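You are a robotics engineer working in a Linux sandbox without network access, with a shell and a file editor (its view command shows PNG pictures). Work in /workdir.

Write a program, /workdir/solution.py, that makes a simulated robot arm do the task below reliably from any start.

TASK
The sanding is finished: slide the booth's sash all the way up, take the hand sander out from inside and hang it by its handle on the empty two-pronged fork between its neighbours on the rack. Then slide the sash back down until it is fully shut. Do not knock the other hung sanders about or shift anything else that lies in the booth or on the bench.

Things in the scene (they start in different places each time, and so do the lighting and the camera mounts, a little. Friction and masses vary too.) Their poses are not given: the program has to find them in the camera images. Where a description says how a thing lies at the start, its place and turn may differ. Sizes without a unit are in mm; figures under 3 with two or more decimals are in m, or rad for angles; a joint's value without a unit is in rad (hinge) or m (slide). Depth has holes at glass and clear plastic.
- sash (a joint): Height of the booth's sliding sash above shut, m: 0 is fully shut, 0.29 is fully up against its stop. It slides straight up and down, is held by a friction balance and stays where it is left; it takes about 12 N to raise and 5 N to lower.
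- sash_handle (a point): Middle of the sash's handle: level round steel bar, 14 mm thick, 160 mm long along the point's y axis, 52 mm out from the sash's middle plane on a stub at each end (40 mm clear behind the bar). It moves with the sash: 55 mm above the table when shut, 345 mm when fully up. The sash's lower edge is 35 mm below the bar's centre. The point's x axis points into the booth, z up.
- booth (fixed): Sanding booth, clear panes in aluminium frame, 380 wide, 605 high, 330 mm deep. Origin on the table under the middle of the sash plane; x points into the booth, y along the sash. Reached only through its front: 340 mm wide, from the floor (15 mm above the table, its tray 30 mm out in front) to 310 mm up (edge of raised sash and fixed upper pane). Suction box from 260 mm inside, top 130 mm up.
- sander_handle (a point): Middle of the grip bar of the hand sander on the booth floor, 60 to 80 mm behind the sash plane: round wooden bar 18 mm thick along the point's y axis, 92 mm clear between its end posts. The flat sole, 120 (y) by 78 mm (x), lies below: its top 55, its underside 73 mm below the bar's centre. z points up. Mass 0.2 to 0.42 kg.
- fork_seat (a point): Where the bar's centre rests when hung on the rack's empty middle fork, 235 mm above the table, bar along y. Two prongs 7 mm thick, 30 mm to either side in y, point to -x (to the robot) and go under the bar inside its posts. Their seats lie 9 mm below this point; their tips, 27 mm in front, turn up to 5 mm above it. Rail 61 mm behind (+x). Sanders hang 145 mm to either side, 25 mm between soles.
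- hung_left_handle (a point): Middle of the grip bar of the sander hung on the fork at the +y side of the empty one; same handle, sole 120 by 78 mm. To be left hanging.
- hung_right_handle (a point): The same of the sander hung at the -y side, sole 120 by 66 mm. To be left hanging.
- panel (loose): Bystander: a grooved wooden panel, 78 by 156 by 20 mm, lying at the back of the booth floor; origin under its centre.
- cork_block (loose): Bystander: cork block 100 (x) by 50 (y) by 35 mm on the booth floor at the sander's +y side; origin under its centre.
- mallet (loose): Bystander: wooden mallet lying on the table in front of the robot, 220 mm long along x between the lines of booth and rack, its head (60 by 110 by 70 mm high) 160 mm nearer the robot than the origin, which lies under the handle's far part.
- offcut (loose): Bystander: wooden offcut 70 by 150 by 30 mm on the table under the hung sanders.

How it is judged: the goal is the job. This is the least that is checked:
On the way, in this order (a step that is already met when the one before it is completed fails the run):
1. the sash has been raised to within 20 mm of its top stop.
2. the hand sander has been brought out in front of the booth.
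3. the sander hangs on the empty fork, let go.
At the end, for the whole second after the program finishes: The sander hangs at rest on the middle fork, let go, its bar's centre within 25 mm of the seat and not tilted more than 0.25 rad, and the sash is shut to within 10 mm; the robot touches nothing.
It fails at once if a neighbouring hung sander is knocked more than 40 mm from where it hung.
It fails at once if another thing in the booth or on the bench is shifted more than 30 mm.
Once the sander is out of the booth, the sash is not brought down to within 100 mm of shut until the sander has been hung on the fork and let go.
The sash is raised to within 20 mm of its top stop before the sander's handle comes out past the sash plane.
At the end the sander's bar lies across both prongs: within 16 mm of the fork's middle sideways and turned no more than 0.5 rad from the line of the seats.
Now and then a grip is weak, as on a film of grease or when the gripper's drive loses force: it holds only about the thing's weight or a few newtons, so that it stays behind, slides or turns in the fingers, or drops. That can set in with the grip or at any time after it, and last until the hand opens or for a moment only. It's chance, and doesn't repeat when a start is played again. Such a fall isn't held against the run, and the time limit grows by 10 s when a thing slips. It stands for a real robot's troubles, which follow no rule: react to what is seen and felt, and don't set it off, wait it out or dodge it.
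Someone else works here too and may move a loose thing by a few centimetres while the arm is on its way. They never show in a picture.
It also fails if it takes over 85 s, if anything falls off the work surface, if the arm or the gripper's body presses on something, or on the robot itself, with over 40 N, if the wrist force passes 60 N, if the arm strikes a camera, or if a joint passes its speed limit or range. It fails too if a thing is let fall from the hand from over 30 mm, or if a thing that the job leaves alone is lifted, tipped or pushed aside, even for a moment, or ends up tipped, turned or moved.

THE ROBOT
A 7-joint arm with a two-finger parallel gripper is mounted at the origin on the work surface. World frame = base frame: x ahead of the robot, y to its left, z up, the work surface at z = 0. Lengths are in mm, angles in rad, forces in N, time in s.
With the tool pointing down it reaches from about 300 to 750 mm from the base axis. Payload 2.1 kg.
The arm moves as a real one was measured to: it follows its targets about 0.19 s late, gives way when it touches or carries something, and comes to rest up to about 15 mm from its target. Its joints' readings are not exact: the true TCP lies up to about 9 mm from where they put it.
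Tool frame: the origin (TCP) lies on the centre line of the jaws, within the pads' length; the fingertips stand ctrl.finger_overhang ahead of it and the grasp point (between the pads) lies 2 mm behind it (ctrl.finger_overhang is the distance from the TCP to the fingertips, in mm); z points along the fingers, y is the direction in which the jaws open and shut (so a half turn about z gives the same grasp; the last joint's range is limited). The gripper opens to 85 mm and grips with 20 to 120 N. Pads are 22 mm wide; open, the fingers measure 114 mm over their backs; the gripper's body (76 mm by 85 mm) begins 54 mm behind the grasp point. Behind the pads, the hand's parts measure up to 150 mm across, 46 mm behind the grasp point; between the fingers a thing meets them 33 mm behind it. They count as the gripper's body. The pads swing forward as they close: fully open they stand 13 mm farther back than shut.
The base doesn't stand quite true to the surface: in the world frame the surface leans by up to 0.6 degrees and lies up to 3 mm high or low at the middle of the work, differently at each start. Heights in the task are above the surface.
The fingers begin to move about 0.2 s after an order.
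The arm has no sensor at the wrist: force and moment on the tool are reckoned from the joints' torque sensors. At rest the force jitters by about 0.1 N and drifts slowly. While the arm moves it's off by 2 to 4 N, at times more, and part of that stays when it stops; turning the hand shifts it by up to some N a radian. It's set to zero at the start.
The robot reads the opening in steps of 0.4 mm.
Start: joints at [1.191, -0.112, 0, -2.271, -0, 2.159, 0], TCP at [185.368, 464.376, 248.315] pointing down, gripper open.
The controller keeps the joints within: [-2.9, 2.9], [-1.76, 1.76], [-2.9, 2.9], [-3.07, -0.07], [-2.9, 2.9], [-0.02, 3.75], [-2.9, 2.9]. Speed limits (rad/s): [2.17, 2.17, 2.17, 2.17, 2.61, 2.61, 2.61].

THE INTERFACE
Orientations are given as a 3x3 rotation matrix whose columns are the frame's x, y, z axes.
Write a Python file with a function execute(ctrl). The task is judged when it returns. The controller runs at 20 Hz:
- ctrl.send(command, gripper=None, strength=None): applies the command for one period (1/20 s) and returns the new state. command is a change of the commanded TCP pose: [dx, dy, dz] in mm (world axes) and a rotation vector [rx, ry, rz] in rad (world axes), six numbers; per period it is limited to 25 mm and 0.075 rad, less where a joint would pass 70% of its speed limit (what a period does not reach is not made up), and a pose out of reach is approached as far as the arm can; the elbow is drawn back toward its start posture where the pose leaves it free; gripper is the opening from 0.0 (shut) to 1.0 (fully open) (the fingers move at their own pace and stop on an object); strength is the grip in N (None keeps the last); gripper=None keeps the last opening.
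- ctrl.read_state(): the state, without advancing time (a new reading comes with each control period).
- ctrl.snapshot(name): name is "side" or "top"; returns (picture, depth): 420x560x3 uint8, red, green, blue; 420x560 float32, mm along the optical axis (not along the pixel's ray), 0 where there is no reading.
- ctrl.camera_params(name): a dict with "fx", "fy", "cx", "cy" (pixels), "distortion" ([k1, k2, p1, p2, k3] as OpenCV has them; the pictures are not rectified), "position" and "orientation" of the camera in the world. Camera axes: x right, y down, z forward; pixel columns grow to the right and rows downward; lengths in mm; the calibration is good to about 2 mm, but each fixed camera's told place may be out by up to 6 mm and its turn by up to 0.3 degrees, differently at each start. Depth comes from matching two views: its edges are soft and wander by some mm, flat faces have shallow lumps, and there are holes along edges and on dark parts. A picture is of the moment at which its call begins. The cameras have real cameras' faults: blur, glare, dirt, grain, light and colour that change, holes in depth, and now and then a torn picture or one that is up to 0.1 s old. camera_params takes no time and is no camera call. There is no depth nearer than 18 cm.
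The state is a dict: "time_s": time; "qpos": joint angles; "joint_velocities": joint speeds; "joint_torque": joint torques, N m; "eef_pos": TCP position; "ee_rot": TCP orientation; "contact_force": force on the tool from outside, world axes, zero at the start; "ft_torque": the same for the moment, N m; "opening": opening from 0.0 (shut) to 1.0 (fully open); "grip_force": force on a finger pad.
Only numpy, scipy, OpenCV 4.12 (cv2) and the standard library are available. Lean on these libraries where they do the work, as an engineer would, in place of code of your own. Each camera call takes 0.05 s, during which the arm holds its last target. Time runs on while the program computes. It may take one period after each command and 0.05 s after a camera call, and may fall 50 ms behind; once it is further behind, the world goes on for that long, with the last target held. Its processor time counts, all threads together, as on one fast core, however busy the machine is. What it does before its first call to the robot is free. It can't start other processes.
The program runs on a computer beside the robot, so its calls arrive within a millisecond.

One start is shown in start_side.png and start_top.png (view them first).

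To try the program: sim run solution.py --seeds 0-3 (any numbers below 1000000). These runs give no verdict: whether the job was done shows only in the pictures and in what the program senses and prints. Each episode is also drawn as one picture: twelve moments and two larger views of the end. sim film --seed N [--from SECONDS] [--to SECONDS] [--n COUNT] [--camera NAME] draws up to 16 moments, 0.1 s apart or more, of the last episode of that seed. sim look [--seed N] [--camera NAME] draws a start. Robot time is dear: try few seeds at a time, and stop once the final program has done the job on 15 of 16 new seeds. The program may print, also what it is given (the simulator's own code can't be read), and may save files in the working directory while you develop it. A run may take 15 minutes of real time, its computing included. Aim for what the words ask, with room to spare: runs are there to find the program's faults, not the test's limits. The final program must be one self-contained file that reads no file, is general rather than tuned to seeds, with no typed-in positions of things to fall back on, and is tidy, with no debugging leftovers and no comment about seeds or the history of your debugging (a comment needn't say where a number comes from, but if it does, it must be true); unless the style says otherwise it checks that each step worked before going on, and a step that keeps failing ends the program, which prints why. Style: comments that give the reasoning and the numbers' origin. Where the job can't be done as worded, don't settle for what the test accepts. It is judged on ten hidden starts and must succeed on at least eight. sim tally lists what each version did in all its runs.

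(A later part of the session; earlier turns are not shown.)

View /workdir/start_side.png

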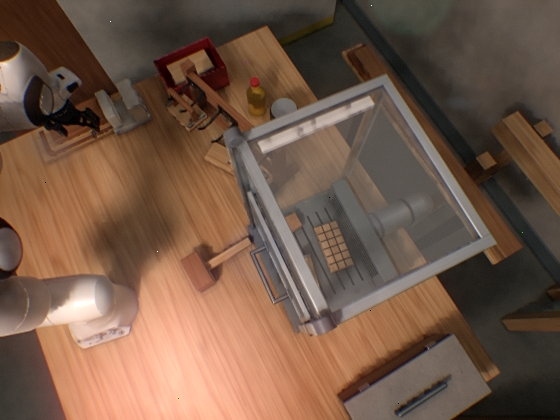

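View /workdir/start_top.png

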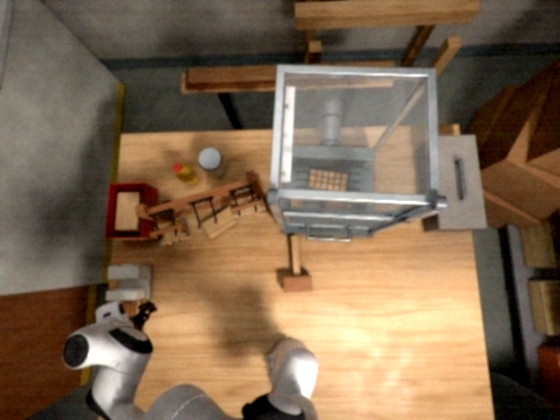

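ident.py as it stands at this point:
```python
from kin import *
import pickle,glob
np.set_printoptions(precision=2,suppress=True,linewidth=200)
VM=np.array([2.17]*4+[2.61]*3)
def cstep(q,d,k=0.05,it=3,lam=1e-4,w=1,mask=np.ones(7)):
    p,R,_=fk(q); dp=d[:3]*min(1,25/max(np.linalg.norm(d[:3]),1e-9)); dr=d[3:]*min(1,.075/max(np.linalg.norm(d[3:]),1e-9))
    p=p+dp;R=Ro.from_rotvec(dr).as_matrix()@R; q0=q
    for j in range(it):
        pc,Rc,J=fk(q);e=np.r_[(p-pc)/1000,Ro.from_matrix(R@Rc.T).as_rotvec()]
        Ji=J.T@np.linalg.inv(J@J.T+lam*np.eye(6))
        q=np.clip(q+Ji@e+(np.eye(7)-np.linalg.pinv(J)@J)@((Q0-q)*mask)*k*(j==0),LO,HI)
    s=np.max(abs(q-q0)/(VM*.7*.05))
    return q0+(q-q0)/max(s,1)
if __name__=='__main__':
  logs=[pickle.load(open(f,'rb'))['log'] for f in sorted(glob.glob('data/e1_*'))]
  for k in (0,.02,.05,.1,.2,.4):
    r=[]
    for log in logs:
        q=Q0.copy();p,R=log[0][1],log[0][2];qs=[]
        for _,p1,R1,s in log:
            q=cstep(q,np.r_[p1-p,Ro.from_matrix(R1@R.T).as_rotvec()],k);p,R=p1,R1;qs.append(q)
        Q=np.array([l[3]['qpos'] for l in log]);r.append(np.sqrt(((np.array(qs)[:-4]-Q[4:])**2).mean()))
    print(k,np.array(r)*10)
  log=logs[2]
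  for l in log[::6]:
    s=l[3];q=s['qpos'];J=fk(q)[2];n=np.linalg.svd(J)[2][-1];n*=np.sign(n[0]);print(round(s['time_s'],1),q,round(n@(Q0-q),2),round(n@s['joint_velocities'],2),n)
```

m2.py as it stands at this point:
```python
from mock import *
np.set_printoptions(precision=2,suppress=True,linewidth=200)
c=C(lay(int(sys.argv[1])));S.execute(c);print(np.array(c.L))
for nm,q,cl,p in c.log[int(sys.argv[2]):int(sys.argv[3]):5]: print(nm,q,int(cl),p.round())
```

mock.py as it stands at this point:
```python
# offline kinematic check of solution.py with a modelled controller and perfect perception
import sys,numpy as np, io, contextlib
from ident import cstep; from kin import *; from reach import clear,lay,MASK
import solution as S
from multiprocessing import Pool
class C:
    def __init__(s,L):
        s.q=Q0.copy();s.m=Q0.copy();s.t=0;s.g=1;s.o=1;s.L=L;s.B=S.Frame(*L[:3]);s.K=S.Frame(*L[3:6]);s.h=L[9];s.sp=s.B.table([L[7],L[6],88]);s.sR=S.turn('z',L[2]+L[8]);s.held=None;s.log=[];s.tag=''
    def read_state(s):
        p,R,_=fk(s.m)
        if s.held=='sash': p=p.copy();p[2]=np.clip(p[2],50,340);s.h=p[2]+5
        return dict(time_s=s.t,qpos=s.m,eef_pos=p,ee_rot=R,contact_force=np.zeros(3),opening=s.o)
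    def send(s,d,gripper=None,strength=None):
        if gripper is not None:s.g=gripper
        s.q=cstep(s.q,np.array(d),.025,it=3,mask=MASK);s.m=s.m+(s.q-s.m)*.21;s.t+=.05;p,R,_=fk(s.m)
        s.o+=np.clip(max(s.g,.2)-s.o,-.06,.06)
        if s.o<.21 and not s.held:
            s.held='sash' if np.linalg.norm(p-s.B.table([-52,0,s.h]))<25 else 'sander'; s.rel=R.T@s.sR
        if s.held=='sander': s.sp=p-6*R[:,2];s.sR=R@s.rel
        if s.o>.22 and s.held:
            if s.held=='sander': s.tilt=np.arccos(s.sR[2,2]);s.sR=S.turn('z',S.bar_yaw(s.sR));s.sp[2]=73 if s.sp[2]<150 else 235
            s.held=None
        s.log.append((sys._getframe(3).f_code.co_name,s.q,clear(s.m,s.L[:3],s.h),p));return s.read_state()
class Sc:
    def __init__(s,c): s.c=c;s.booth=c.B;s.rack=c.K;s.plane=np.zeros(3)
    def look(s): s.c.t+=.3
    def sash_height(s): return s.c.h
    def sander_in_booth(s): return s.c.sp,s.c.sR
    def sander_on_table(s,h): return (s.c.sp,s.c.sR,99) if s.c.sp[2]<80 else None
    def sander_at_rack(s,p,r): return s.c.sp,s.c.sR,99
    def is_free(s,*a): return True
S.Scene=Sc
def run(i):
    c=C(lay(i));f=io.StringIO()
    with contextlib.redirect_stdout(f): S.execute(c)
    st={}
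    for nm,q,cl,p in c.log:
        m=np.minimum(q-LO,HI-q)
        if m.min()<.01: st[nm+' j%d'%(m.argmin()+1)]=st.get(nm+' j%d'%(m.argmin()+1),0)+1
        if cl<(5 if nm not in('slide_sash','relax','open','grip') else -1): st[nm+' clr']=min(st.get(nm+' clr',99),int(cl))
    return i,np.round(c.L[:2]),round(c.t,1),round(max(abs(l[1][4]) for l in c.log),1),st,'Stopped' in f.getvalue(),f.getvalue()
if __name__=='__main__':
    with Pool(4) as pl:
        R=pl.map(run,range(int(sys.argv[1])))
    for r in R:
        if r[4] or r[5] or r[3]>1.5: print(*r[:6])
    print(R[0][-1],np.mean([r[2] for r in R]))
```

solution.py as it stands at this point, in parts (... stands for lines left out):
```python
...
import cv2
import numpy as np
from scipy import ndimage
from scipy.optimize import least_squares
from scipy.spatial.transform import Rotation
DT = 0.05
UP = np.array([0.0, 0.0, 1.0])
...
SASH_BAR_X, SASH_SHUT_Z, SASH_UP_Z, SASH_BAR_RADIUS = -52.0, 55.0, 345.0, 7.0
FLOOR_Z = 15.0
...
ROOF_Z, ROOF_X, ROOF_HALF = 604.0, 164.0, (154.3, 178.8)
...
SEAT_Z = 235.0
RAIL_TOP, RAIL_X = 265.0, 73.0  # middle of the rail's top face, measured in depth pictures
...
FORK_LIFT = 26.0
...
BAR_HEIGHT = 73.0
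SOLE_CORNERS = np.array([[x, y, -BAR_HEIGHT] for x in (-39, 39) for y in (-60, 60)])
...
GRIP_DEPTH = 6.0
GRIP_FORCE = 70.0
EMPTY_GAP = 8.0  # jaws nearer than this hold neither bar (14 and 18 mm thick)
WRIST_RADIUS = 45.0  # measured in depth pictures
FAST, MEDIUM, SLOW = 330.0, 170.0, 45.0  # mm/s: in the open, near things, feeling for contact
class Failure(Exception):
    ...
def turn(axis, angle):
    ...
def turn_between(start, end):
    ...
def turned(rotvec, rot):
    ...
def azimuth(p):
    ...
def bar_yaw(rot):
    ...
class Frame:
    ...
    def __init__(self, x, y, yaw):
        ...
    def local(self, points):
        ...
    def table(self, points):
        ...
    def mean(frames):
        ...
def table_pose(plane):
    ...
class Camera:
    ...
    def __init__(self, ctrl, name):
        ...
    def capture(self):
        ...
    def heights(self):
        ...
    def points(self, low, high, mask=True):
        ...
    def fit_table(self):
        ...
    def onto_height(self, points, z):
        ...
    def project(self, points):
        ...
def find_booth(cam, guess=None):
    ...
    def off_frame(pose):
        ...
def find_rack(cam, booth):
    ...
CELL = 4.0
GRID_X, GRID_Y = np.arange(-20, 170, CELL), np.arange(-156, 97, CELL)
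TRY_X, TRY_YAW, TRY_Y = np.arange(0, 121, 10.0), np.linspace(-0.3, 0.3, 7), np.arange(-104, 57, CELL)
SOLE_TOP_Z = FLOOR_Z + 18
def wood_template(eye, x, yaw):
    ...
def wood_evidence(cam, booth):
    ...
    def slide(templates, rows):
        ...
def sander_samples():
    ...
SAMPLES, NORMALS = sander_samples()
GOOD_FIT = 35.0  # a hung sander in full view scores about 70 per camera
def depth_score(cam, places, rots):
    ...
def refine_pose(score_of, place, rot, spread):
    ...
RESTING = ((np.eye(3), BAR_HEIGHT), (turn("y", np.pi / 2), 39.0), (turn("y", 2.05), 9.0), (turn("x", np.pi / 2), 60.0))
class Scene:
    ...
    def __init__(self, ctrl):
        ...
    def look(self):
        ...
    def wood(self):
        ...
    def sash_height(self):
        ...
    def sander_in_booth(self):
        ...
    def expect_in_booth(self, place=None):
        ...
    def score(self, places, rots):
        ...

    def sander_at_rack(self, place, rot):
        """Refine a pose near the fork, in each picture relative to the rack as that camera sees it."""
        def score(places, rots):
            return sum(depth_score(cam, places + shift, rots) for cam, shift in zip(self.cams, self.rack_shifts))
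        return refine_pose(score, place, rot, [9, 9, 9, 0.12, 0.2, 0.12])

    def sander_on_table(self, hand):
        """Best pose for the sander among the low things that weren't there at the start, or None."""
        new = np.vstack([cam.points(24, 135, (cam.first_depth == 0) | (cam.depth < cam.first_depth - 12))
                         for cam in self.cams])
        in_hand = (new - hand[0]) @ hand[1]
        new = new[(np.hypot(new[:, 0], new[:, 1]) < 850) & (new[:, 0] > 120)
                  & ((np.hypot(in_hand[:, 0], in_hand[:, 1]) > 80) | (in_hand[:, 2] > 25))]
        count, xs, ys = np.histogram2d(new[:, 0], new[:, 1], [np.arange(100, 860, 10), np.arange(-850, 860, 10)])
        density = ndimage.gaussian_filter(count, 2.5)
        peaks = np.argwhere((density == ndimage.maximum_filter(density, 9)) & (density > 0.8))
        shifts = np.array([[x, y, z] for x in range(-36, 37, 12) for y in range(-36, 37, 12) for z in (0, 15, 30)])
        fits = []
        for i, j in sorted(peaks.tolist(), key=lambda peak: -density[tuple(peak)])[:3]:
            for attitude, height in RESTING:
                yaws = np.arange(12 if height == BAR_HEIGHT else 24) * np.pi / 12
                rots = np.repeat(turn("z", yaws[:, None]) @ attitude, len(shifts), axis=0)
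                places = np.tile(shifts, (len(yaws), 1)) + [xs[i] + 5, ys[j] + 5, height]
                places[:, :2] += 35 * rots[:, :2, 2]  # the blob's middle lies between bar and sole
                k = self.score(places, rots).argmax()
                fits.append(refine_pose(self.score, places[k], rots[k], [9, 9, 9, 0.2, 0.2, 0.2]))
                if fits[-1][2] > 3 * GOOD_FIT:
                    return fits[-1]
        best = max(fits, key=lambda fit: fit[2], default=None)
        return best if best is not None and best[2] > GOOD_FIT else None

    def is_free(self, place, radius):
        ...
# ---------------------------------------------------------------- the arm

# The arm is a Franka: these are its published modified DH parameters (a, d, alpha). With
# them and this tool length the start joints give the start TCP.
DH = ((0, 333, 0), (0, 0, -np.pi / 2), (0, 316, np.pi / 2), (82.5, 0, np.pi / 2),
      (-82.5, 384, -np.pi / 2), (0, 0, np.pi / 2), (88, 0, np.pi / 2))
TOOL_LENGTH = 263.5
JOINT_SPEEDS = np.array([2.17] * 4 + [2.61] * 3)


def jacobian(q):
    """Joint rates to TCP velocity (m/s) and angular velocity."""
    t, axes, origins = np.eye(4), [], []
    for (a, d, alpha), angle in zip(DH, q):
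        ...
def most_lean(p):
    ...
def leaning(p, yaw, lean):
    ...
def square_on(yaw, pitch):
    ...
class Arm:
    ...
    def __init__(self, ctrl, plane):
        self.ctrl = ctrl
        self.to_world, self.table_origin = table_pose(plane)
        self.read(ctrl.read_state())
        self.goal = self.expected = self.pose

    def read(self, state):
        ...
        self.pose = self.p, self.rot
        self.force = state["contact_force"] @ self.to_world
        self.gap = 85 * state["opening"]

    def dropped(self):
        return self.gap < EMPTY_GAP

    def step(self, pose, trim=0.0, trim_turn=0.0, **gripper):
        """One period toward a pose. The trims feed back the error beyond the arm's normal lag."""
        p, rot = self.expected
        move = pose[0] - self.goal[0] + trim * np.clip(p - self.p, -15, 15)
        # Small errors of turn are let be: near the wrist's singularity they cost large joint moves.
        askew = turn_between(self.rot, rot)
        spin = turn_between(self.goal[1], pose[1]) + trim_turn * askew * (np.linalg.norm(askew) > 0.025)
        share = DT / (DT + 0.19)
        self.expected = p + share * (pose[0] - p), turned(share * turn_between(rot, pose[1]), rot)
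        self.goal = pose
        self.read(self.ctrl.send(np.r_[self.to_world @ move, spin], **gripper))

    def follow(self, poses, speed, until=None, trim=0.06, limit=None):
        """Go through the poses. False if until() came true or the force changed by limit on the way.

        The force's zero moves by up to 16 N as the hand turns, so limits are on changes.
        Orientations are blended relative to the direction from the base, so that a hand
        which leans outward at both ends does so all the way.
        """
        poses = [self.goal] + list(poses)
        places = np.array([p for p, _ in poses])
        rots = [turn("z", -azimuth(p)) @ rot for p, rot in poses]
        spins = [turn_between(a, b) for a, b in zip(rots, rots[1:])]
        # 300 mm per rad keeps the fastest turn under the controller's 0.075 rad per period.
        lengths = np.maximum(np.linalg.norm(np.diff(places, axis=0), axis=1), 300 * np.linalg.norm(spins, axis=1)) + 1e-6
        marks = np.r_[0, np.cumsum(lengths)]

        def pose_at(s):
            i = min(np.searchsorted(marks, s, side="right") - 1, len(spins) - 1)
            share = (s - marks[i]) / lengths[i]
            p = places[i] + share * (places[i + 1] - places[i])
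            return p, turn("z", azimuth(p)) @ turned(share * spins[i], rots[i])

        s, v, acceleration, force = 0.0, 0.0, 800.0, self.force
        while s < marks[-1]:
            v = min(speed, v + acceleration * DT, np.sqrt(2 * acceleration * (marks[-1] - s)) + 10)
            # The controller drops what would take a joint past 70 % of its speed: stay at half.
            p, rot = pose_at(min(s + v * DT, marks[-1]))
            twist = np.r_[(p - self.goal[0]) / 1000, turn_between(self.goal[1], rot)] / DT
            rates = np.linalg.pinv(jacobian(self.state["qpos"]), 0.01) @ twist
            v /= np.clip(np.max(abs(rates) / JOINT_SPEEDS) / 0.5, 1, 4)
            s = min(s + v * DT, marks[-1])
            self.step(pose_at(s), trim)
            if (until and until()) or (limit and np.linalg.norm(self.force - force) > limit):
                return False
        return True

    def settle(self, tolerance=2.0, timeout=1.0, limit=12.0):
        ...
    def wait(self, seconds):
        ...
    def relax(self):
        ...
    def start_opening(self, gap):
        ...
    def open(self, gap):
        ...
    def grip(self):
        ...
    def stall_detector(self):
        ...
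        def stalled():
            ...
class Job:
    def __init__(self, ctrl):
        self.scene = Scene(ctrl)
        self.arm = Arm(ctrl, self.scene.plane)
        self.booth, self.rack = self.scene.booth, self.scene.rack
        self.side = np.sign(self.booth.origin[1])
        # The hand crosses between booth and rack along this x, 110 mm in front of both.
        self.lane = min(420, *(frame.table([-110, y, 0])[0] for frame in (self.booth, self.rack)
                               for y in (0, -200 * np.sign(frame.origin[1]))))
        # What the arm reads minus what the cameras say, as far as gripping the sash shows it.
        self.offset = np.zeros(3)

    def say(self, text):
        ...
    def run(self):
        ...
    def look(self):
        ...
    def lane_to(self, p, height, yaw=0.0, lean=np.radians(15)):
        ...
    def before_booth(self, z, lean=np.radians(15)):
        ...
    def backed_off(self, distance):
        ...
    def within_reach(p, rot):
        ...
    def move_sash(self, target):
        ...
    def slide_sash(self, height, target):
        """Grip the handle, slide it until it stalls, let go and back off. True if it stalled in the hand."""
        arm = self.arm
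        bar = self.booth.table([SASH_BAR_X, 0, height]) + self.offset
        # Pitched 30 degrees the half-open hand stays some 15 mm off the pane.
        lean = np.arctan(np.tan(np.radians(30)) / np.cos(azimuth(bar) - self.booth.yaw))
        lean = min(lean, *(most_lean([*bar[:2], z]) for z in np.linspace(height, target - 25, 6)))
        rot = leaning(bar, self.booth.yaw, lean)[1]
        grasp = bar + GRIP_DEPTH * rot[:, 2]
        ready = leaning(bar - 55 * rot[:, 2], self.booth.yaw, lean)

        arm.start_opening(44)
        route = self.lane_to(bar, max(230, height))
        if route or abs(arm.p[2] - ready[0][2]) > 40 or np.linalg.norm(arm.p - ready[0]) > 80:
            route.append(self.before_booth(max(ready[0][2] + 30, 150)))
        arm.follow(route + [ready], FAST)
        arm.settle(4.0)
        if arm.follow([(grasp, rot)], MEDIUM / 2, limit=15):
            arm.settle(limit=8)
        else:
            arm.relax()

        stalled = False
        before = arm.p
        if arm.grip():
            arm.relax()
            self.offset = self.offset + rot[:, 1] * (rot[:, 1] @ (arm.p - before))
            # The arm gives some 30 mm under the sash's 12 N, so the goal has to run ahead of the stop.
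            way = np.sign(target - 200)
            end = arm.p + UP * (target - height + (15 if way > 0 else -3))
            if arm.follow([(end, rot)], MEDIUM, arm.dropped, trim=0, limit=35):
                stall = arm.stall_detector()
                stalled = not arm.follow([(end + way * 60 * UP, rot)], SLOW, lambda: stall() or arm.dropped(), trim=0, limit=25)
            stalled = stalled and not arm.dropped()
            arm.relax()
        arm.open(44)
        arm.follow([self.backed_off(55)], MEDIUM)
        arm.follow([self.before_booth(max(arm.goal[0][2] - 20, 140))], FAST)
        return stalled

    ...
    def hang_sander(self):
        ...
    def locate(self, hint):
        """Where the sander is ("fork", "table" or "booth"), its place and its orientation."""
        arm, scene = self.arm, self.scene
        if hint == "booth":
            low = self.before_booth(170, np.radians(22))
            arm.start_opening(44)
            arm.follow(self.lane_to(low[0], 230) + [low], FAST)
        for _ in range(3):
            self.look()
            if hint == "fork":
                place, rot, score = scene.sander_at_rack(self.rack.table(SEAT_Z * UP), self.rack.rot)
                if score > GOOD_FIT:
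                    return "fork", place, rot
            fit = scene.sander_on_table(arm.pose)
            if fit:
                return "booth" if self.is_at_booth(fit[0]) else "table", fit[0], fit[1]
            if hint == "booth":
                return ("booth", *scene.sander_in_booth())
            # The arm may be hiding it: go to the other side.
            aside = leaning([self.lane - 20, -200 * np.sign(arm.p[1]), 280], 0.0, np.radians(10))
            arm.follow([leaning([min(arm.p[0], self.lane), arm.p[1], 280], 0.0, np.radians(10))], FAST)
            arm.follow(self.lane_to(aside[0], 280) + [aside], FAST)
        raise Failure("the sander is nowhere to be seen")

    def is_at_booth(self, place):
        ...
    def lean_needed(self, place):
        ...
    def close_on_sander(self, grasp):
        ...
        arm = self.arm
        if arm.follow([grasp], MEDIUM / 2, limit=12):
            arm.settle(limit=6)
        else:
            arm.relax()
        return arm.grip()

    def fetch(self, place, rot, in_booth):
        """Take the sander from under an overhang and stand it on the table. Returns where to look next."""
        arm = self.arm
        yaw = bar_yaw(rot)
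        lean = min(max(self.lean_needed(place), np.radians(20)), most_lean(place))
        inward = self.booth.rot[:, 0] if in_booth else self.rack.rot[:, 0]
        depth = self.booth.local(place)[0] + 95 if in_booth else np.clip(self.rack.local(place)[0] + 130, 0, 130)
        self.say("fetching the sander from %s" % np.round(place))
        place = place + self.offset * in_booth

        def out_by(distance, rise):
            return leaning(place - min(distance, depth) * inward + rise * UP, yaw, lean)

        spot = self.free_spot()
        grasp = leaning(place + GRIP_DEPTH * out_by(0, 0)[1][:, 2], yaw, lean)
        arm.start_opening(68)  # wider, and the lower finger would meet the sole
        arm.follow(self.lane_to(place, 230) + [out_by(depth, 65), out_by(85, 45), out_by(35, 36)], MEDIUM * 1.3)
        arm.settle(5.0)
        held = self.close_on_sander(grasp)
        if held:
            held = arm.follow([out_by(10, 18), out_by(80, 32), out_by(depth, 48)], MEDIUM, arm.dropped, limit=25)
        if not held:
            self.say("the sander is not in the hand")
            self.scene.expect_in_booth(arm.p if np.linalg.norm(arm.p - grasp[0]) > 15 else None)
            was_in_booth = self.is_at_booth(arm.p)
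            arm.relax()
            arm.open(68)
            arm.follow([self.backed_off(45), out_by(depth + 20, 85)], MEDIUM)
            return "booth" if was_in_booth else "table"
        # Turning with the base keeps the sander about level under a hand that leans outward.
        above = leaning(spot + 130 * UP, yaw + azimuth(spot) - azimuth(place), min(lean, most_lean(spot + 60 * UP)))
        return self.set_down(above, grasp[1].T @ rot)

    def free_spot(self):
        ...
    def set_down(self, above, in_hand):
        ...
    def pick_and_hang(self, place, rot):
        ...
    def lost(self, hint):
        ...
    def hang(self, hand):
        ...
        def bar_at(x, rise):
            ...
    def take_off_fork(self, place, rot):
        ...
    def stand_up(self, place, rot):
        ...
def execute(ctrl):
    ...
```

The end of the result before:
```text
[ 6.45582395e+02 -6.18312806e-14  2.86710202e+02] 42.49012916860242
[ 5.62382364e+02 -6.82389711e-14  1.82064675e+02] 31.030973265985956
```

```bash
cd /workdir; (cat solution.py; echo "R0,Z0,L0=645.6,286.7,42.5"; cat probe_body.py) > probe.py; sim run probe.py --seeds 1
```

```text
seed 1: ran (10.3 s)
  peaks (forces smoothed over 0.04 s; joint_speed as a share of its limit): {'wrist_N': 1.33, 'joint_speed': 0.61}
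  printed:
    0.005 [ 0.015  0.005 -0.003] [-1.971 -5.103  0.769]
    0.005 [-0.018  0.01   0.006] [-1.558 -0.551  2.819]
    [ 1.316 -0.156  0.086 -2.301  0.     2.875  0.   ]
    [ 1.325 -0.153  0.077 -2.307  0.005  2.887  0.   ]
    [ 1.33  -0.129  0.073 -2.338  0.005  2.944  0.   ]
    [ 1.334 -0.091  0.07  -2.369  0.005  3.011 -0.   ]
    [ 1.336 -0.051  0.067 -2.393  0.005  3.075 -0.   ]
    [ 1.339 -0.008  0.064 -2.413  0.005  3.137  0.   ]
    [ 1.352  0.038  0.047 -2.429 -0.009  3.2    0.004]
    [ 1.383  0.09   0.013 -2.44  -0.021  3.262  0.012]
    [ 1.397  0.129 -0.    -2.442 -0.021  3.299  0.012]
    [ 1.399  0.133 -0.001 -2.442 -0.021  3.303  0.012]
    [ 1.399  0.131 -0.001 -2.441 -0.021  3.304  0.012]
    [ 1.395  0.103  0.004 -2.433 -0.021  3.289  0.012]
    [ 1.378  0.051  0.023 -2.419 -0.021  3.227  0.012]
    [ 1.375 -0.002  0.027 -2.404 -0.015  3.161  0.012]
    [ 1.375 -0.047  0.027 -2.386 -0.011  3.097  0.012]
    [ 1.375 -0.086  0.027 -2.362 -0.01   3.033  0.012]
    [ 1.375 -0.121  0.027 -2.333 -0.009  2.97   0.012]
    [ 1.375 -0.144  0.027 -2.316 -0.009  2.933  0.012]
    0.03 [ 0.015 -0.004  0.002] [-3.271 -9.008 -0.383]
    0.03 [-0.02   0.005 -0.007] [-4.256 -0.128  2.796]
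    [ 1.379 -0.146  0.024 -2.316  0.016  2.93  -0.008]
    [ 1.396 -0.145  0.008 -2.317  0.066  2.93  -0.058]
    [ 1.407 -0.128  0.    -2.338  0.089  2.945 -0.078]
    [ 1.42  -0.092 -0.007 -2.367  0.118  3.007 -0.104]
    [ 1.437 -0.051 -0.014 -2.39   0.173  3.07  -0.152]
    [ 1.457 -0.008 -0.015 -2.405  0.292  3.129 -0.254]
    [ 1.434  0.039  0.051 -2.407  0.52   3.187 -0.452]
    [ 1.263  0.091  0.272 -2.403  0.74   3.254 -0.658]
    [ 1.106  0.139  0.436 -2.395  0.778  3.292 -0.712]
    [ 1.074  0.148  0.46  -2.389  0.769  3.293 -0.711]
    [ 1.088  0.147  0.438 -2.387  0.725  3.293 -0.678]
    [ 1.228  0.121  0.273 -2.386  0.611  3.274 -0.568]
    [ 1.344  0.073  0.129 -2.386  0.443  3.224 -0.408]
    [ 1.375  0.022  0.072 -2.386  0.305  3.169 -0.281]
    [ 1.375 -0.029  0.055 -2.383  0.225  3.111 -0.209]
    [ 1.375 -0.074  0.049 -2.366  0.182  3.049 -0.169]
    [ 1.375 -0.111  0.044 -2.34   0.157  2.986 -0.145]
    [ 1.375 -0.14   0.04  -2.316  0.143  2.936 -0.132]
    [ 1.375 -0.146  0.038 -2.314  0.139  2.929 -0.129]
seed 1 drawn, picture: /workdir/pics/film_23_1.png
1 run
```

```bash
cd /workdir; cat > id3.py <<'E'
from ident import *
import pickle,glob
MASK=np.array([0,1,1,1,1,1,0])
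def cs(q,d,k,it,lam,mode):
    p,R,_=fk(q); dp=d[:3]*min(1,25/max(np.linalg.norm(d[:3]),1e-9)); dr=d[3:]*min(1,.075/max(np.linalg.norm(d[3:]),1e-9))
    p=p+dp;R=Ro.from_rotvec(dr).as_matrix()@R; q0=q
    for j in range(it):
        pc,Rc,J=fk(q);e=np.r_[(p-pc)/1000,Ro.from_matrix(R@Rc.T).as_rotvec()]
        Ji=J.T@np.linalg.inv(J@J.T+lam*np.eye(6))
        q=np.clip(q+Ji@e+(np.eye(7)-(Ji if mode else np.linalg.pinv(J))@J)@((Q0-q)*MASK)*k*(j==0),LO,HI)
    s=np.max(abs(q-q0)/(VM*.7*.05)); return q0+(q-q0)/max(s,1)
logs=[pickle.load(open('data/probe.pkl','rb'))]
for f in sorted(glob.glob('data/e1_*')):
    L=pickle.load(open(f,'rb'))['log']; logs.append([(np.r_[b[1]-a[1],Ro.from_matrix(b[2]@a[2].T).as_rotvec()],b[3]) for a,b in zip(L,L[1:])])
if __name__=='__main__':
 for it,lam in((1,1e-5),(1,1e-4),(1,1e-3),(3,1e-4),(3,1e-3),(6,1e-3),(6,3e-3)):
  for mode,k in((0,.025),(1,.025),(1,.04)):
    r=[]
    for log in logs:
        q=Q0.copy();m=q;qs=[]
        for d,s in log: q=cs(q,d,k,it,lam,mode);m=m+.21*(q-m);qs.append(m)
        Q=np.array([l[1]['qpos'] for l in log]);r.append(np.sqrt(((np.array(qs)-Q)**2).mean()))
        if log is logs[0]: mx=np.array(qs)[:,4].max()
    print(it,lam,mode,k,np.array(r)*10,round(mx,2))
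E
OMP_NUM_THREADS=1 python3 id3.py
```

```text
1 1e-05 0 0.025 [0.37 1.97 0.53 8.68 0.42] 0.92
1 1e-05 1 0.025 [0.37 1.97 0.53 8.68 0.41] 0.91
1 1e-05 1 0.04 [0.34 2.18 0.65 8.68 0.44] 0.89
1 0.0001 0 0.025 [0.36 1.9  0.53 8.58 0.42] 0.8
1 0.0001 1 0.025 [0.42 1.88 0.59 0.59 0.42] 0.77
1 0.0001 1 0.04 [0.43 2.09 0.75 0.76 0.45] 0.74
1 0.001 0 0.025 [0.93 1.61 1.28 1.16 0.48] 0.38
1 0.001 1 0.025 [1.05 1.8  2.61 2.75 0.7 ] 0.34
1 0.001 1 0.04 [1.13 2.06 3.24 3.78 0.86] 0.31
3 0.0001 0 0.025 [0.21 2.12 0.33 0.35 0.26] 0.76
3 0.0001 1 0.025 [0.21 2.12 0.33 0.35 0.26] 0.76
3 0.0001 1 0.04 [0.21 2.33 0.45 0.46 0.3 ] 0.74
3 0.001 0 0.025 [0.33 2.09 0.35 0.39 0.26] 0.64
3 0.001 1 0.025 [0.36 2.09 0.4  0.44 0.26] 0.63
3 0.001 1 0.04 [0.41 2.3  0.56 0.62 0.3 ] 0.61
6 0.001 0 0.025 [0.23 2.08 0.33 0.36 0.26] 0.71
6 0.001 1 0.025 [0.24 2.08 0.33 0.36 0.26] 0.7
6 0.001 1 0.04 [0.29 2.3  0.45 0.46 0.3 ] 0.68
6 0.003 0 0.025 [0.41 2.03 0.37 0.43 0.26] 0.59
6 0.003 1 0.025 [0.44 2.04 0.44 0.48 0.26] 0.58
6 0.003 1 0.04 [0.51 2.25 0.62 0.71 0.3 ] 0.56
```

```bash
cd /workdir; cat > m2.py <<'E'
from mock import *
np.set_printoptions(precision=2,suppress=True,linewidth=200)
G=[];st=S.Arm.step
def step(s,pose,*a,**k): G.append(pose);st(s,pose,*a,**k)
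S.Arm.step=step
c=C(lay(int(sys.argv[1])));S.execute(c);print(np.array(c.L))
eps=lambda p,R:round(float((R[:,2]@S.turn('z',S.azimuth(p)))[1]),3)
for (nm,q,cl,p),g in list(zip(c.log,G))[int(sys.argv[2]):int(sys.argv[3]):4]: print(nm,q,int(cl),p.round(),eps(*g),eps(*fk(q)[:2]),fk(q)[0]-g[0])
E
python3 m2.py 28 190 270;python3 m2.py 48 50 200
```

```text
  9.2 s: the sash is 290 mm above shut
 11.0 s: fetching the sander from [631. 299.  88.]
 21.2 s: picking the sander up at [445. 266.  73.]
 28.4 s: the sander sits [ 0.  0. -6.] mm from the TCP, turned 0.02 rad
 32.7 s: the sander hangs [0. 1. 0.] mm from the seat
 42.2 s: the sash is 0 mm above shut
[ 560.71  302.55   -0.07  468.93 -227.77    0.08    1.56   70.65    0.11   78.05]
follow [ 0.57 -0.29  0.06 -2.32  0.02  2.31  2.24] 60 [427. 312. 354.] -0.0 -0.0 [-0.67 -0.59  0.58]
follow [ 0.57 -0.25  0.06 -2.45  0.02  2.52  2.24] 32 [427. 313. 318.] -0.0 -0.0 [-0.64 -0.55  0.55]
follow [ 0.58 -0.15  0.06 -2.56  0.02  2.77  2.23] 16 [429. 314. 264.] -0.0 -0.0 [-0.98 -0.77  0.7 ]
follow [ 0.58 -0.07  0.06 -2.61  0.01  2.92  2.23] 35 [429. 314. 213.] -0.0 -0.0 [-1.66 -1.19  1.06]
settle [ 0.58 -0.07  0.05 -2.61  0.01  2.93  2.23] 55 [426. 313. 187.] -0.0 -0.0 [-2.38 -1.57  1.51]
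settle [ 0.58 -0.07  0.05 -2.61  0.01  2.93  2.23] 64 [425. 312. 178.] -0.0 -0.0 [-2.22 -1.41  1.45]
follow [ 0.59 -0.06  0.05 -2.61  0.01  2.94  2.23] 67 [425. 312. 174.] -0.001 -0.001 [-1.82 -1.14  1.21]
follow [ 0.57 -0.04  0.05 -2.65 -0.06  3.08  2.24] 69 [428. 311. 170.] -0.009 -0.009 [-1.45 -0.88  0.97]
follow [ 0.51 -0.    0.04 -2.65 -0.39  3.19  2.47] 68 [439. 310. 168.] -0.013 -0.017 [-4.48  0.12  4.71]
follow [ 0.5   0.02 -0.03 -2.62 -0.76  3.22  2.77] 65 [446. 312. 169.] -0.012 -0.02 [-6.85  2.13  7.5 ]
follow [ 0.6   0.05 -0.17 -2.56 -1.12  3.24  2.9 ] 65 [449. 316. 169.] -0.01 -0.02 [-6.71  1.95  6.65]
follow [ 0.71  0.08 -0.32 -2.48 -1.45  3.26  2.9 ] 66 [451. 318. 167.] -0.009 -0.018 [-5.68  0.75  5.34]
follow [ 0.58  0.1  -0.18 -2.4  -1.8   3.26  2.9 ] 73 [451. 319. 165.] -0.005 -0.018 [-9.68  1.99  6.14]
follow [ 0.43  0.17 -0.04 -2.31 -1.91  3.24  2.84] 82 [458. 317. 159.] 0.0 -0.019 [-15.19   1.5    5.91]
follow [ 0.42  0.28 -0.08 -2.22 -1.75  3.25  2.66] 57 [490. 312. 150.] 0.0 -0.021 [-11.97   0.32   4.32]
follow [ 0.4   0.36 -0.08 -2.16 -1.46  3.24  2.36] 36 [530. 308. 140.] 0.0 -0.023 [-9.09 -0.39  2.92]
settle [ 0.4   0.41 -0.1  -2.12 -1.38  3.25  2.32] 13 [565. 305. 133.] 0.0 -0.019 [-6.5  -1.04  1.66]
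settle [ 0.47  0.44 -0.19 -2.05 -1.62  3.3   2.68] 3 [581. 303. 128.] 0.0 -0.01 [-5.01  1.04  1.7 ]
settle [ 0.22  0.45  0.09 -2.01 -1.86  3.22  2.88] -2 [586. 304. 124.] 0.0 -0.0 [-5.72  0.84 -1.97]
settle [-0.05  0.48  0.39 -2.02 -1.98  3.12  2.9 ] -7 [586. 302. 116.] 0.0 0.007 [-4.46  0.17 -3.33]
 12.7 s: the sash is 227 mm above shut
 19.3 s: the sash is 290 mm above shut
 21.1 s: fetching the sander from [ 605. -272.   88.]
 30.4 s: picking the sander up at [ 417. -261.   73.]
 37.4 s: the sander sits [-0. -0. -6.] mm from the TCP, turned 0.00 rad
 41.7 s: the sander hangs [-0. -1.  0.] mm from the seat
 52.0 s: the sash is 10 mm above shut
 59.2 s: the sash is 0 mm above shut
[ 529.23 -246.18    0.03  552.04  307.73    0.    -28.04   75.43   -0.12   62.36]
follow [ 0.12 -0.53 -0.24 -2.79 -0.18  2.51  1.47] 74 [413.  20. 230.] -0.0 0.014 [-3.17 -0.18 -0.14]
follow [ 0.03 -0.5  -0.31 -2.75 -0.22  2.51  1.35] 33 [414. -44. 230.] 0.0 0.012 [-3.68  0.12 -0.2 ]
follow [-0.04 -0.42 -0.38 -2.72 -0.25  2.56  1.23] 35 [ 414. -107.  227.] -0.0 0.01 [-4.17  0.2  -0.26]
follow [-0.08 -0.28 -0.46 -2.72 -0.25  2.7   1.11] 52 [ 408. -164.  204.] -0.0 0.008 [-4.58  0.17 -0.29]
follow [-0.09 -0.15 -0.51 -2.73 -0.19  2.9   1.  ] 58 [ 404. -211.  171.] 0.003 0.011 [-4.98 -0.01 -0.21]
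follow [-0.01 -0.04 -0.53 -2.78 -0.02  3.16  0.93] 54 [ 414. -228.  145.] 0.006 0.016 [-5.63 -0.42  0.46]
follow [ 0.3  -0.03 -0.78 -2.78  0.16  3.21  0.8 ] 48 [ 424. -230.  132.] 0.001 0.021 [-20.27  -3.11  14.75]
settle [ 0.6  -0.03 -1.06 -2.78  0.22  3.24  0.78] 47 [ 428. -233.  127.] 0.0 0.017 [-21.46  -3.44  17.18]
settle [ 0.87 -0.02 -1.37 -2.8   0.05  3.28  0.95] 46 [ 429. -235.  125.] 0.0 0.01 [-19.52  -2.93  17.15]
settle [ 1.16 -0.01 -1.66 -2.81  0.04  3.33  1.  ] 46 [ 430. -235.  125.] 0.0 0.007 [-18.05  -0.89  18.58]
settle [ 1.47 -0.04 -1.9  -2.81  0.25  3.37  0.85] 45 [ 434. -234.  127.] 0.0 0.008 [-14.73  -0.4   18.79]
settle [ 1.73 -0.11 -2.11 -2.78  0.49  3.43  0.67] 41 [ 440. -234.  129.] 0.0 0.004 [-8.99 -0.23 13.38]
follow [ 1.84 -0.18 -2.18 -2.75  0.61  3.49  0.56] 37 [ 446. -234.  124.] 0.0 0.0 [-6.13 -0.14  7.98]
follow [ 1.92 -0.28 -2.25 -2.7   0.69  3.55  0.46] 31 [ 452. -236.  114.] 0.0 -0.0 [-5.19 -0.09  4.44]
follow [ 1.96 -0.38 -2.29 -2.65  0.73  3.6   0.38] 24 [ 459. -240.   99.] 0.0 -0.001 [-4.66 -0.03  1.68]
follow [ 1.99 -0.47 -2.31 -2.59  0.75  3.65  0.32] 16 [ 467. -244.   82.] 0.0 -0.001 [-4.22  0.02 -0.12]
settle [ 1.99 -0.52 -2.32 -2.57  0.77  3.67  0.29] 10 [ 473. -247.   67.] 0.0 -0.001 [-3.5   0.08 -1.52]
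settle [ 1.98 -0.53 -2.3  -2.56  0.79  3.68  0.26] 7 [ 476. -248.   60.] 0.0 -0.002 [-2.4   0.12 -2.09]
settle [ 1.97 -0.54 -2.29 -2.55  0.81  3.69  0.24] 5 [ 478. -249.   57.] 0.0 -0.002 [-1.35  0.12 -1.75]
grip [ 1.96 -0.55 -2.27 -2.55  0.82  3.69  0.22] 4 [ 479. -249.   57.] 0.0 -0.003 [-0.74  0.1  -1.28]
wait [ 1.95 -0.55 -2.26 -2.54  0.84  3.7   0.2 ] 4 [ 479. -249.   56.] 0.0 -0.003 [-0.74  0.1  -1.28]
grip [ 1.94 -0.56 -2.25 -2.54  0.85  3.7   0.19] 3 [ 479. -249.   56.] 0.0 -0.003 [-0.74  0.1  -1.28]
follow [ 1.93 -0.55 -2.23 -2.54  0.87  3.69  0.17] 4 [ 479. -249.   57.] 0.0 -0.002 [-0.74  0.1  -1.28]
follow [ 1.91 -0.41 -2.19 -2.55  0.97  3.59  0.14] 4 [ 479. -250.   72.] 0.0 -0.002 [-0.74  0.1  -1.28]
follow [ 1.98 -0.23 -2.24 -2.54  1.14  3.43  0.06] 4 [ 478. -251.   98.] 0.0 -0.002 [-0.75  0.1  -1.29]
follow [ 2.28 -0.14 -2.54 -2.54  1.22  3.34  0.04] 7 [ 474. -252.  115.] 0.0 -0.007 [ -2.83  -0.46 -25.68]
follow [ 2.57 -0.09 -2.83 -2.58  1.07  3.3   0.2 ] 6 [ 475. -250.  127.] 0.0 -0.008 [  1.95   9.42 -39.48]
follow [ 2.69 -0.03 -2.89 -2.65  0.71  3.28  0.52] -9 [ 492. -218.  143.] 0.0 -0.002 [ 24.79  69.35 -59.68]
follow [ 2.56  0.04 -2.83 -2.69  0.36  3.23  0.82] -19 [ 503. -196.  160.] 0.0 0.001 [ 26.27  69.48 -74.39]
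follow [ 2.45  0.14 -2.72 -2.68  0.4   3.11  0.8 ] -20 [ 507. -185.  185.] 0.0 0.001 [ 26.27  69.48 -74.39]
follow [ 2.37  0.24 -2.64 -2.65  0.46  2.99  0.76] -20 [ 508. -182.  215.] 0.0 0.001 [ 26.27  69.48 -74.39]
follow [ 2.29  0.33 -2.58 -2.61  0.51  2.87  0.73] -20 [ 507. -181.  247.] 0.0 0.001 [ 26.27  69.48 -74.39]
follow [ 2.23  0.37 -2.52 -2.6   0.57  2.82  0.69] -20 [ 506. -181.  270.] 0.0 0.001 [ 26.27  69.48 -74.39]
follow [ 2.17  0.4  -2.47 -2.58  0.62  2.78  0.66] -20 [ 506. -181.  284.] 0.0 0.001 [ 26.27  69.48 -74.39]
follow [ 2.12  0.44 -2.42 -2.56  0.66  2.74  0.63] -20 [ 506. -180.  295.] 0.0 0.001 [ 26.27  69.48 -74.39]
follow [ 2.07  0.47 -2.39 -2.55  0.7   2.69  0.6 ] -20 [ 505. -180.  304.] 0.0 0.001 [ 26.27  69.48 -74.39]
follow [ 2.03  0.5  -2.36 -2.53  0.73  2.65  0.58] -20 [ 505. -180.  314.] 0.0 0.001 [ 26.27  69.48 -74.39]
follow [ 1.99  0.54 -2.34 -2.51  0.76  2.6   0.57] -20 [ 505. -180.  323.] 0.0 0.001 [ 26.27  69.48 -74.39]
```

```bash
cd /workdir; python3 - <<'E'
s=open('solution.py').read()
a=s.index('    def step(self, pose'); b=s.index('    def follow(self')
s=s[:a]+'''    def joint_step(self, twist, straighten):
        """Joint step for a twist (m, rad) by weighted, damped least squares, and the twist it really makes.

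        The work lies around a singularity (joint 2 near 0 with joint 6 near pi), where
        0.03 rad of sideways tilt was seen to swing joint 5 by 0.8 rad. So that tilt alone
        is let give way, to calm joints and to keeping joints 3 and 5 straight.
        """
        q = self.state["qpos"] + LAG * self.state["joint_velocities"]  # about where the controller's target is
        jac = jacobian(q)
        sideways = np.r_[0, 0, 0, np.cross(turn("z", azimuth(self.p))[:, 1], self.goal[1][:, 2])]
        weight = np.eye(6) - (1 - 1e-4) * np.outer(sideways, sideways) / (sideways @ sideways)
        bend = straighten * np.array([0, 0, 1, 0, 1, 0, 0])
        step = np.linalg.solve(jac.T @ weight @ jac + np.diag(DAMP + bend), jac.T @ weight @ twist - bend * q)
        return step, jac @ step

    def step(self, pose, trim=0.0, trim_turn=0.0, **gripper):
        """One period toward a pose. The trims feed back the error beyond the arm's normal lag."""
        p, rot = self.expected
        self.owed[:3] += (pose[0] - self.goal[0] + trim * np.clip(p - self.p, -15, 15)) / 1000
        self.owed[3:] += turn_between(self.goal[1], pose[1]) + trim_turn * (turn_between(self.rot, rot) - self.owed[3:])
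        share = DT / (DT + LAG)
        self.expected = p + share * (pose[0] - p), turned(share * turn_between(rot, pose[1]), rot)
        self.goal = pose
        # The controller drops what exceeds its limits for a period; here it is kept for the next.
        step, twist = self.joint_step(self.owed, BEND)
        twist /= max(1, np.max(abs(step) / JOINT_SPEEDS) / DT / 0.6, np.linalg.norm(twist[3:]) / 0.07)
        self.owed -= twist
        self.read(self.ctrl.send(np.r_[self.to_world @ twist[:3] * 1000, twist[3:]], **gripper))

'''+s[b:]
s=s.replace("self.goal = self.expected = self.pose\n","self.goal = self.expected = self.pose\n        self.owed = np.zeros(6)  # twist asked for but not yet sent\n")
s=s.replace("JOINT_SPEEDS = ","LAG = 0.19\nDAMP, BEND = 1e-5, 1e-6\nJOINT_SPEEDS = ")
s=s.replace('''            twist = np.r_[(p - self.goal[0]) / 1000, turn_between(self.goal[1], rot)] / DT
            rates = np.linalg.pinv(jacobian(self.state["qpos"]), 0.01) @ twist
            v /= np.clip(np.max(abs(rates) / JOINT_SPEEDS) / 0.5, 1, 4)''','''            step = self.joint_step(np.r_[(p - self.goal[0]) / 1000, turn_between(self.goal[1], rot)], 0)[0]
            v /= np.clip(np.max(abs(step) / JOINT_SPEEDS) / DT / 0.5, 1, 4)''')
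s=s.replace("            # The controller drops what would take a joint past 70 % of its speed: stay at half.\n","            # Keep the joints to half their top speed.\n")
open('solution.py','w').write(s)
s=open('mock.py').read()
s=s.replace("qpos=s.m,","qpos=s.m+s.dq+np.array([0,.06,0,0,0,.06,0])*(s.held=='sash'),joint_velocities=(s.q-s.m)*.21/.79/.05,").replace("s.tag=''","s.dq=np.random.default_rng(int(L[0]*99)).uniform(-.02,.02,7)")
s=s.replace("S.Scene=Sc","S.Scene=Sc\nif len(sys.argv)>2 and '=' in sys.argv[2]: exec(sys.argv[2],S.__dict__)")
s=s.replace("'Stopped' in f.getvalue(),","f.getvalue().count('\\n')!=6,")
s=s.replace("else -1","else -3")
open('mock.py','w').write(s)
E
for o in "DAMP,BEND=1e-5,1e-6" "DAMP,BEND=1e-5,3e-7" "DAMP,BEND=3e-6,1e-6"; do echo $o; OMP_NUM_THREADS=1 python3 mock.py 160 "$o"; done
```

```text
DAMP,BEND=1e-5,1e-6
  8.9 s: the sash is 290 mm above shut
 10.7 s: fetching the sander from [540. 163.  88.]
 19.3 s: picking the sander up at [363. 266.  73.]
 26.0 s: the sander sits [ 0.  0. -6.] mm from the TCP, turned 0.06 rad
 30.2 s: the sander hangs [-0.  1.  0.] mm from the seat
 39.5 s: the sash is 0 mm above shut
 40.197500000000005
DAMP,BEND=1e-5,3e-7
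  8.9 s: the sash is 290 mm above shut
 10.7 s: fetching the sander from [540. 163.  88.]
 19.3 s: picking the sander up at [363. 266.  73.]
 25.9 s: the sander sits [ 0.  0. -6.] mm from the TCP, turned 0.06 rad
 30.2 s: the sander hangs [-0.  1.  0.] mm from the seat
 39.5 s: the sash is 0 mm above shut
 40.205
DAMP,BEND=3e-6,1e-6
  8.9 s: the sash is 290 mm above shut
 10.7 s: fetching the sander from [540. 163.  88.]
 19.3 s: picking the sander up at [363. 266.  73.]
 26.2 s: the sander sits [-0.  0. -6.] mm from the TCP, turned 0.05 rad
 30.5 s: the sander hangs [1. 1. 0.] mm from the seat
 39.7 s: the sash is 0 mm above shut
 40.24125
```

```bash
cd /workdir; python3 - <<'E'
s=open('solution.py').read()
s=s.replace("bend = straighten * np.array([0, 0, 1, 0, 1, 0, 0])","bend = straighten * np.exp(-(q[1] ** 2 + (q[5] - np.pi) ** 2) / 0.4 ** 2) * np.array([0, 0, 1, 0, 1, 0, 0])")
s=s.replace("DAMP, BEND = 1e-5, 1e-6","DAMP, BEND = 5e-6, 1e-6")
open('solution.py','w').write(s)
E
OMP_NUM_THREADS=1 python3 mock.py 200
cat > dev_tail.py <<'E'

# ---- development wrapper: logs
import pickle,sys,traceback
_exec=execute
def execute(ctrl):
    np.set_printoptions(precision=2,suppress=True,linewidth=200)
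    log=[];shots=[]
    class P:
        def send(s,d,**k):
            st=ctrl.send(d,**k); f=sys._getframe(1); a=f.f_locals['self']; nm=[]
            while f and f.f_code.co_name!='run': nm.append('%s:%d'%(f.f_code.co_name,f.f_lineno)); f=f.f_back
            log.append((nm,a.goal,st,a.p,k)); return st
        read_state=staticmethod(ctrl.read_state); camera_params=staticmethod(ctrl.camera_params)
        def snapshot(s,n): r=ctrl.snapshot(n); shots.append((n,ctrl.read_state(),r)); return r
    f=Scene.sander_at_rack; g=Scene.sander_on_table
    def f2(s,*a): r=f(s,*a); print('       rack fit',s.rack.local(r[0]),turn_between(s.rack.rot,r[1]),round(float(r[2]))); return r
    def g2(s,*a): r=g(s,*a); print('       table fit',r and (r[0],Rotation.from_matrix(r[1]).as_rotvec(),round(float(r[2])))); return r
    Scene.sander_at_rack=f2; Scene.sander_on_table=g2
    j=None
    try:
        j=Job(P()); print('booth',j.booth.origin,'rack',j.rack.origin)
        if 'HOOK' in globals(): HOOK(j)
        j.run()
    except Failure as e: print('Stopped:',e)
    except Exception: traceback.print_exc(file=sys.stdout)
    Q=np.array([l[2]['qpos'] for l in log]); print('offset',j.offset,'qmin',Q.min(0),'qmax',Q.max(0))
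    pickle.dump(dict(log=log,shots=shots,par={n:ctrl.camera_params(n) for n in('top','side')}),open('data/r_%d.pkl'%round(j.booth.origin[0]*10+0),'wb')); print('file',round(j.booth.origin[0]*10))
E
cat > dev.sh <<'E'
cat solution.py dev_tail.py $2 > dev.py; sim run dev.py --seeds $1
E
bash dev.sh 0-2
```

```text
  8.9 s: the sash is 290 mm above shut
 10.7 s: fetching the sander from [540. 163.  88.]
 19.3 s: picking the sander up at [363. 266.  73.]
 26.0 s: the sander sits [-0.  0. -6.] mm from the TCP, turned 0.05 rad
 30.2 s: the sander hangs [-0.  1.  0.] mm from the seat
 39.5 s: the sash is 0 mm above shut
 40.2365
seed 0: ran (13.99 s, 0.79 s of it while the program computed)
  peaks (forces smoothed over 0.04 s; joint_speed as a share of its limit): {'wrist_N': 24.51, 'joint_speed': 0.58}
  printed:
    booth [581.48 222.17   0.  ] rack [ 598.1 -234.9    0. ]
     10.3 s: the sash is 290 mm above shut
           table fit (array([159.98, 606.47,  80.4 ]), array([ 0.89,  0.96, -1.33]), 70)
     11.7 s: the sander lies on its side
    Stopped: todo
    offset [ 8.25 -0.65  4.78] qmin [ 0.25 -0.4  -0.26 -2.68 -0.14  2.16 -0.  ] qmax [ 1.19  0.24  0.14 -2.27  0.08  3.37  2.09]
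    file 5815
seed 1: ran (16.03 s, 0.53 s of it while the program computed)
  peaks (forces smoothed over 0.04 s; joint_speed as a share of its limit): {'wrist_N': 24.07, 'joint_speed': 0.54}
  printed:
    booth [ 566.6  -136.46    0.  ] rack [480.04 318.14   0.  ]
     12.3 s: the sash is 290 mm above shut
           table fit (array([171.2 , 606.72,  81.53]), array([ 0.9 ,  0.94, -1.35]), 75)
     13.9 s: the sander lies on its side
    Stopped: todo
    offset [9.56 0.69 5.53] qmin [-0.27 -0.68 -0.33 -2.91 -0.19  2.16  0.  ] qmax [ 1.19  0.38  0.   -2.27  0.06  3.57  1.71]
    file 5666
seed 2: ran (14.47 s, 0.57 s of it while the program computed)
  peaks (forces smoothed over 0.04 s; joint_speed as a share of its limit): {'wrist_N': 27.45, 'joint_speed': 0.55}
  printed:
    booth [472.22 216.73   0.  ] rack [ 476.72 -263.93    0.  ]
     10.8 s: the sash is 290 mm above shut
           table fit (array([173.72, 606.94,  81.83]), array([ 0.92,  0.94, -1.41]), 74)
     12.4 s: the sander lies on its side
    Stopped: todo
    offset [-2.95  0.19 -1.7 ] qmin [ 0.47 -0.8  -0.05 -3.03 -0.05  2.16 -0.  ] qmax [ 1.19  0.14  0.11 -2.27  0.13  3.6   2.18]
    file 4722
seed 0 drawn, picture: /workdir/pics/film_26_0.png
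seed 1 drawn, picture: /workdir/pics/film_26_1.png
seed 2 drawn, picture: /workdir/pics/film_26_2.png
3 run
```

```bash
cd /workdir; python3 - <<'E'
s=open('solution.py').read()
s=s.replace('''    def sander_on_table(self, hand):
        """Best pose for the sander among the low things that weren't there at the start, or None."""''','''    def sander_on_table(self, near, hand):
        """Best pose for the sander among the low things around a place that weren't there at the start, or None."""''')
s=s.replace("new = new[(np.hypot(new[:, 0], new[:, 1]) < 850) & (new[:, 0] > 120)\n                  & ((np","new = new[(np.hypot(*(new - near)[:, :2].T) < 220)\n                  & ((np")
s=s.replace("fit = scene.sander_on_table(arm.pose)","fit = self.left_at is not None and scene.sander_on_table(self.left_at, arm.pose)")
s=s.replace("        self.offset = np.zeros(3)\n","        self.offset = np.zeros(3)\n        self.left_at = None  # where the hand last let go of the sander, or lost it\n")
s=s.replace('''            was_in_booth = self.is_at_booth(arm.p)
            arm.relax()
            arm.open(68)
''','''            was_in_booth = self.is_at_booth(arm.p)
            self.let_go(68)
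''')
s=s.replace('''        arm.relax()
        arm.open(68)
''','''        self.let_go(68)
''').replace('''        arm.relax()
        arm.open(44)
        arm.follow([self.backed_off(60)]''','''        self.let_go(44)
        arm.follow([self.backed_off(60)]''').replace('''        arm.relax()
        arm.open(44)
        arm.follow([self.backed_off(50)]''','''        self.let_go(44)
        arm.follow([self.backed_off(50)]''')
s=s.replace('''    def fetch(self''','''    def let_go(self, gap):
        self.left_at = self.arm.p
        self.arm.relax()
        self.arm.open(gap)

    def fetch(self''')
open('solution.py','w').write(s)
E
sed -i 's/def sander_on_table(s,h)/def sander_on_table(s,*h)/' mock.py; bash dev.sh 0-2
```

```text
seed 0: stopped at 43.03 s: the program stopped with an error, or used up its computing time (43.03 s, 0.17 s of it while the program computed)
  peaks (forces smoothed over 0.04 s; joint_speed as a share of its limit): {'wrist_N': 24.51, 'joint_speed': 0.6}
  printed:
    Traceback (most recent call last):
      File "/workdir/dev.py", line 962, in execute
        pickle.dump(dict(log=log,shots=shots,par={n:ctrl.camera_params(n) for n in('top','side')}),open('data/r_%d.pkl'%round(j.booth.origin[0]*10+0),'wb')); print('file',round(j.booth.origin[0]*10))
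        ~~~~~~~~~~~^^^^^^^^^^^^^^^^^^^^^^^^^^^^^^^^^^^^^^^^^^^^^^^^^^^^^^^^^^^^^^^^^^^^^^^^^^^^^^^^^^^^^^^^^^^^^^^^^^^^^^^^^^^^^^^^^^^^^^^^^^^^^^^^^^^^^^^^^
    OSError: [Errno 27] File too large
    booth [581.48 222.17   0.  ] rack [ 598.1 -234.9    0. ]
     10.3 s: the sash is 291 mm above shut
     11.7 s: fetching the sander from [656. 160.  88.]
           table fit (array([471.44, 341.69,  72.32]), array([-0.03,  0.01,  0.19]), 110)
     21.3 s: picking the sander up at [471. 342.  72.]
           rack fit [-90.2   10.46 260.57] [ 0.02  0.05 -0.04] 54
     28.8 s: the sander sits [-9.  1. -9.] mm from the TCP, turned 0.06 rad
           rack fit [  1.3   -2.55 233.5 ] [ 0.02  0.03 -0.02] 133
     33.0 s: the sander hangs [ 1. -3. -2.] mm from the seat
     42.7 s: the sash is -2 mm above shut
    offset [ 6.98 -0.55  4.04] qmin [-0.39 -0.66 -0.63 -2.88 -0.39  2.09 -0.  ] qmax [ 1.19  0.57  0.37 -1.96  0.3   3.64  2.37]
seed 1: stopped at 52.93 s: the program stopped with an error, or used up its computing time (52.93 s, 0.93 s of it while the program computed)
  peaks (forces smoothed over 0.04 s; joint_speed as a share of its limit): {'wrist_N': 24.06, 'joint_speed': 0.65}
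  printed:
    Traceback (most recent call last):
      File "/workdir/dev.py", line 962, in execute
        pickle.dump(dict(log=log,shots=shots,par={n:ctrl.camera_params(n) for n in('top','side')}),open('data/r_%d.pkl'%round(j.booth.origin[0]*10+0),'wb')); print('file',round(j.booth.origin[0]*10))
        ~~~~~~~~~~~^^^^^^^^^^^^^^^^^^^^^^^^^^^^^^^^^^^^^^^^^^^^^^^^^^^^^^^^^^^^^^^^^^^^^^^^^^^^^^^^^^^^^^^^^^^^^^^^^^^^^^^^^^^^^^^^^^^^^^^^^^^^^^^^^^^^^^^^^
    OSError: [Errno 27] File too large
    booth [ 566.6  -136.46    0.  ] rack [480.04 318.14   0.  ]
     12.3 s: the sash is 290 mm above shut
     14.0 s: fetching the sander from [ 638. -148.   88.]
           table fit (array([ 448.36, -262.39,   72.98]), array([-0.04,  0.02,  2.94]), 92)
     23.1 s: picking the sander up at [ 448. -262.   73.]
     27.9 s: the sander is not in the hand
           table fit (array([ 457.26, -265.38,   72.85]), array([ 0.  , -0.01,  2.93]), 96)
     30.1 s: picking the sander up at [ 457. -265.   73.]
           rack fit [-96.06  -7.51 255.71] [-0.05  0.02  0.01] 96
     38.0 s: the sander sits [ 4.  8. -5.] mm from the TCP, turned 0.05 rad
           rack fit [ -1.44 -10.5  233.58] [0.01 0.02 0.03] 134
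     43.0 s: the sander hangs [ -1. -10.  -1.] mm from the seat
     52.6 s: the sash is -2 mm above shut
    offset [10.53  0.76  6.09] qmin [-0.69 -0.87 -0.39 -3.02 -0.35  2.05  0.  ] qmax [ 1.19  0.54  1.1  -2.19  0.49  3.65  2.47]
seed 2: stopped at 44.21 s: the program stopped with an error, or used up its computing time (44.21 s, 0.21 s of it while the program computed)
  peaks (forces smoothed over 0.04 s; joint_speed as a share of its limit): {'wrist_N': 27.46, 'joint_speed': 0.55}
  printed:
    Traceback (most recent call last):
      File "/workdir/dev.py", line 962, in execute
        pickle.dump(dict(log=log,shots=shots,par={n:ctrl.camera_params(n) for n in('top','side')}),open('data/r_%d.pkl'%round(j.booth.origin[0]*10+0),'wb')); print('file',round(j.booth.origin[0]*10))
        ~~~~~~~~~~~^^^^^^^^^^^^^^^^^^^^^^^^^^^^^^^^^^^^^^^^^^^^^^^^^^^^^^^^^^^^^^^^^^^^^^^^^^^^^^^^^^^^^^^^^^^^^^^^^^^^^^^^^^^^^^^^^^^^^^^^^^^^^^^^^^^^^^^^^
    OSError: [Errno 27] File too large
    booth [472.22 216.73   0.  ] rack [ 476.72 -263.93    0.  ]
     10.8 s: the sash is 291 mm above shut
     12.4 s: fetching the sander from [539. 168.  88.]
           table fit (array([356.86, 252.37,  73.37]), array([0.02, 0.02, 0.29]), 111)
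     21.7 s: picking the sander up at [357. 252.  73.]
           rack fit [-84.36  16.17 260.93] [0.  0.1 0. ] 84
     29.1 s: the sander sits [-14.  -4.  -6.] mm from the TCP, turned 0.10 rad
           rack fit [  9.09  -4.16 233.6 ] [0.02 0.01 0.02] 135
     34.0 s: the sander hangs [ 9. -4. -1.] mm from the seat
     43.9 s: the sash is -1 mm above shut
    offset [ 1.55 -0.1   0.51] qmin [-0.57 -0.92 -1.04 -3.04 -0.85  1.96 -0.  ] qmax [ 1.19  0.38  0.39 -2.27  0.42  3.7   2.59]
seed 0 drawn, picture: /workdir/pics/film_29_0.png
seed 1 drawn, picture: /workdir/pics/film_29_1.png
seed 2 drawn, picture: /workdir/pics/film_29_2.png
3 run
```

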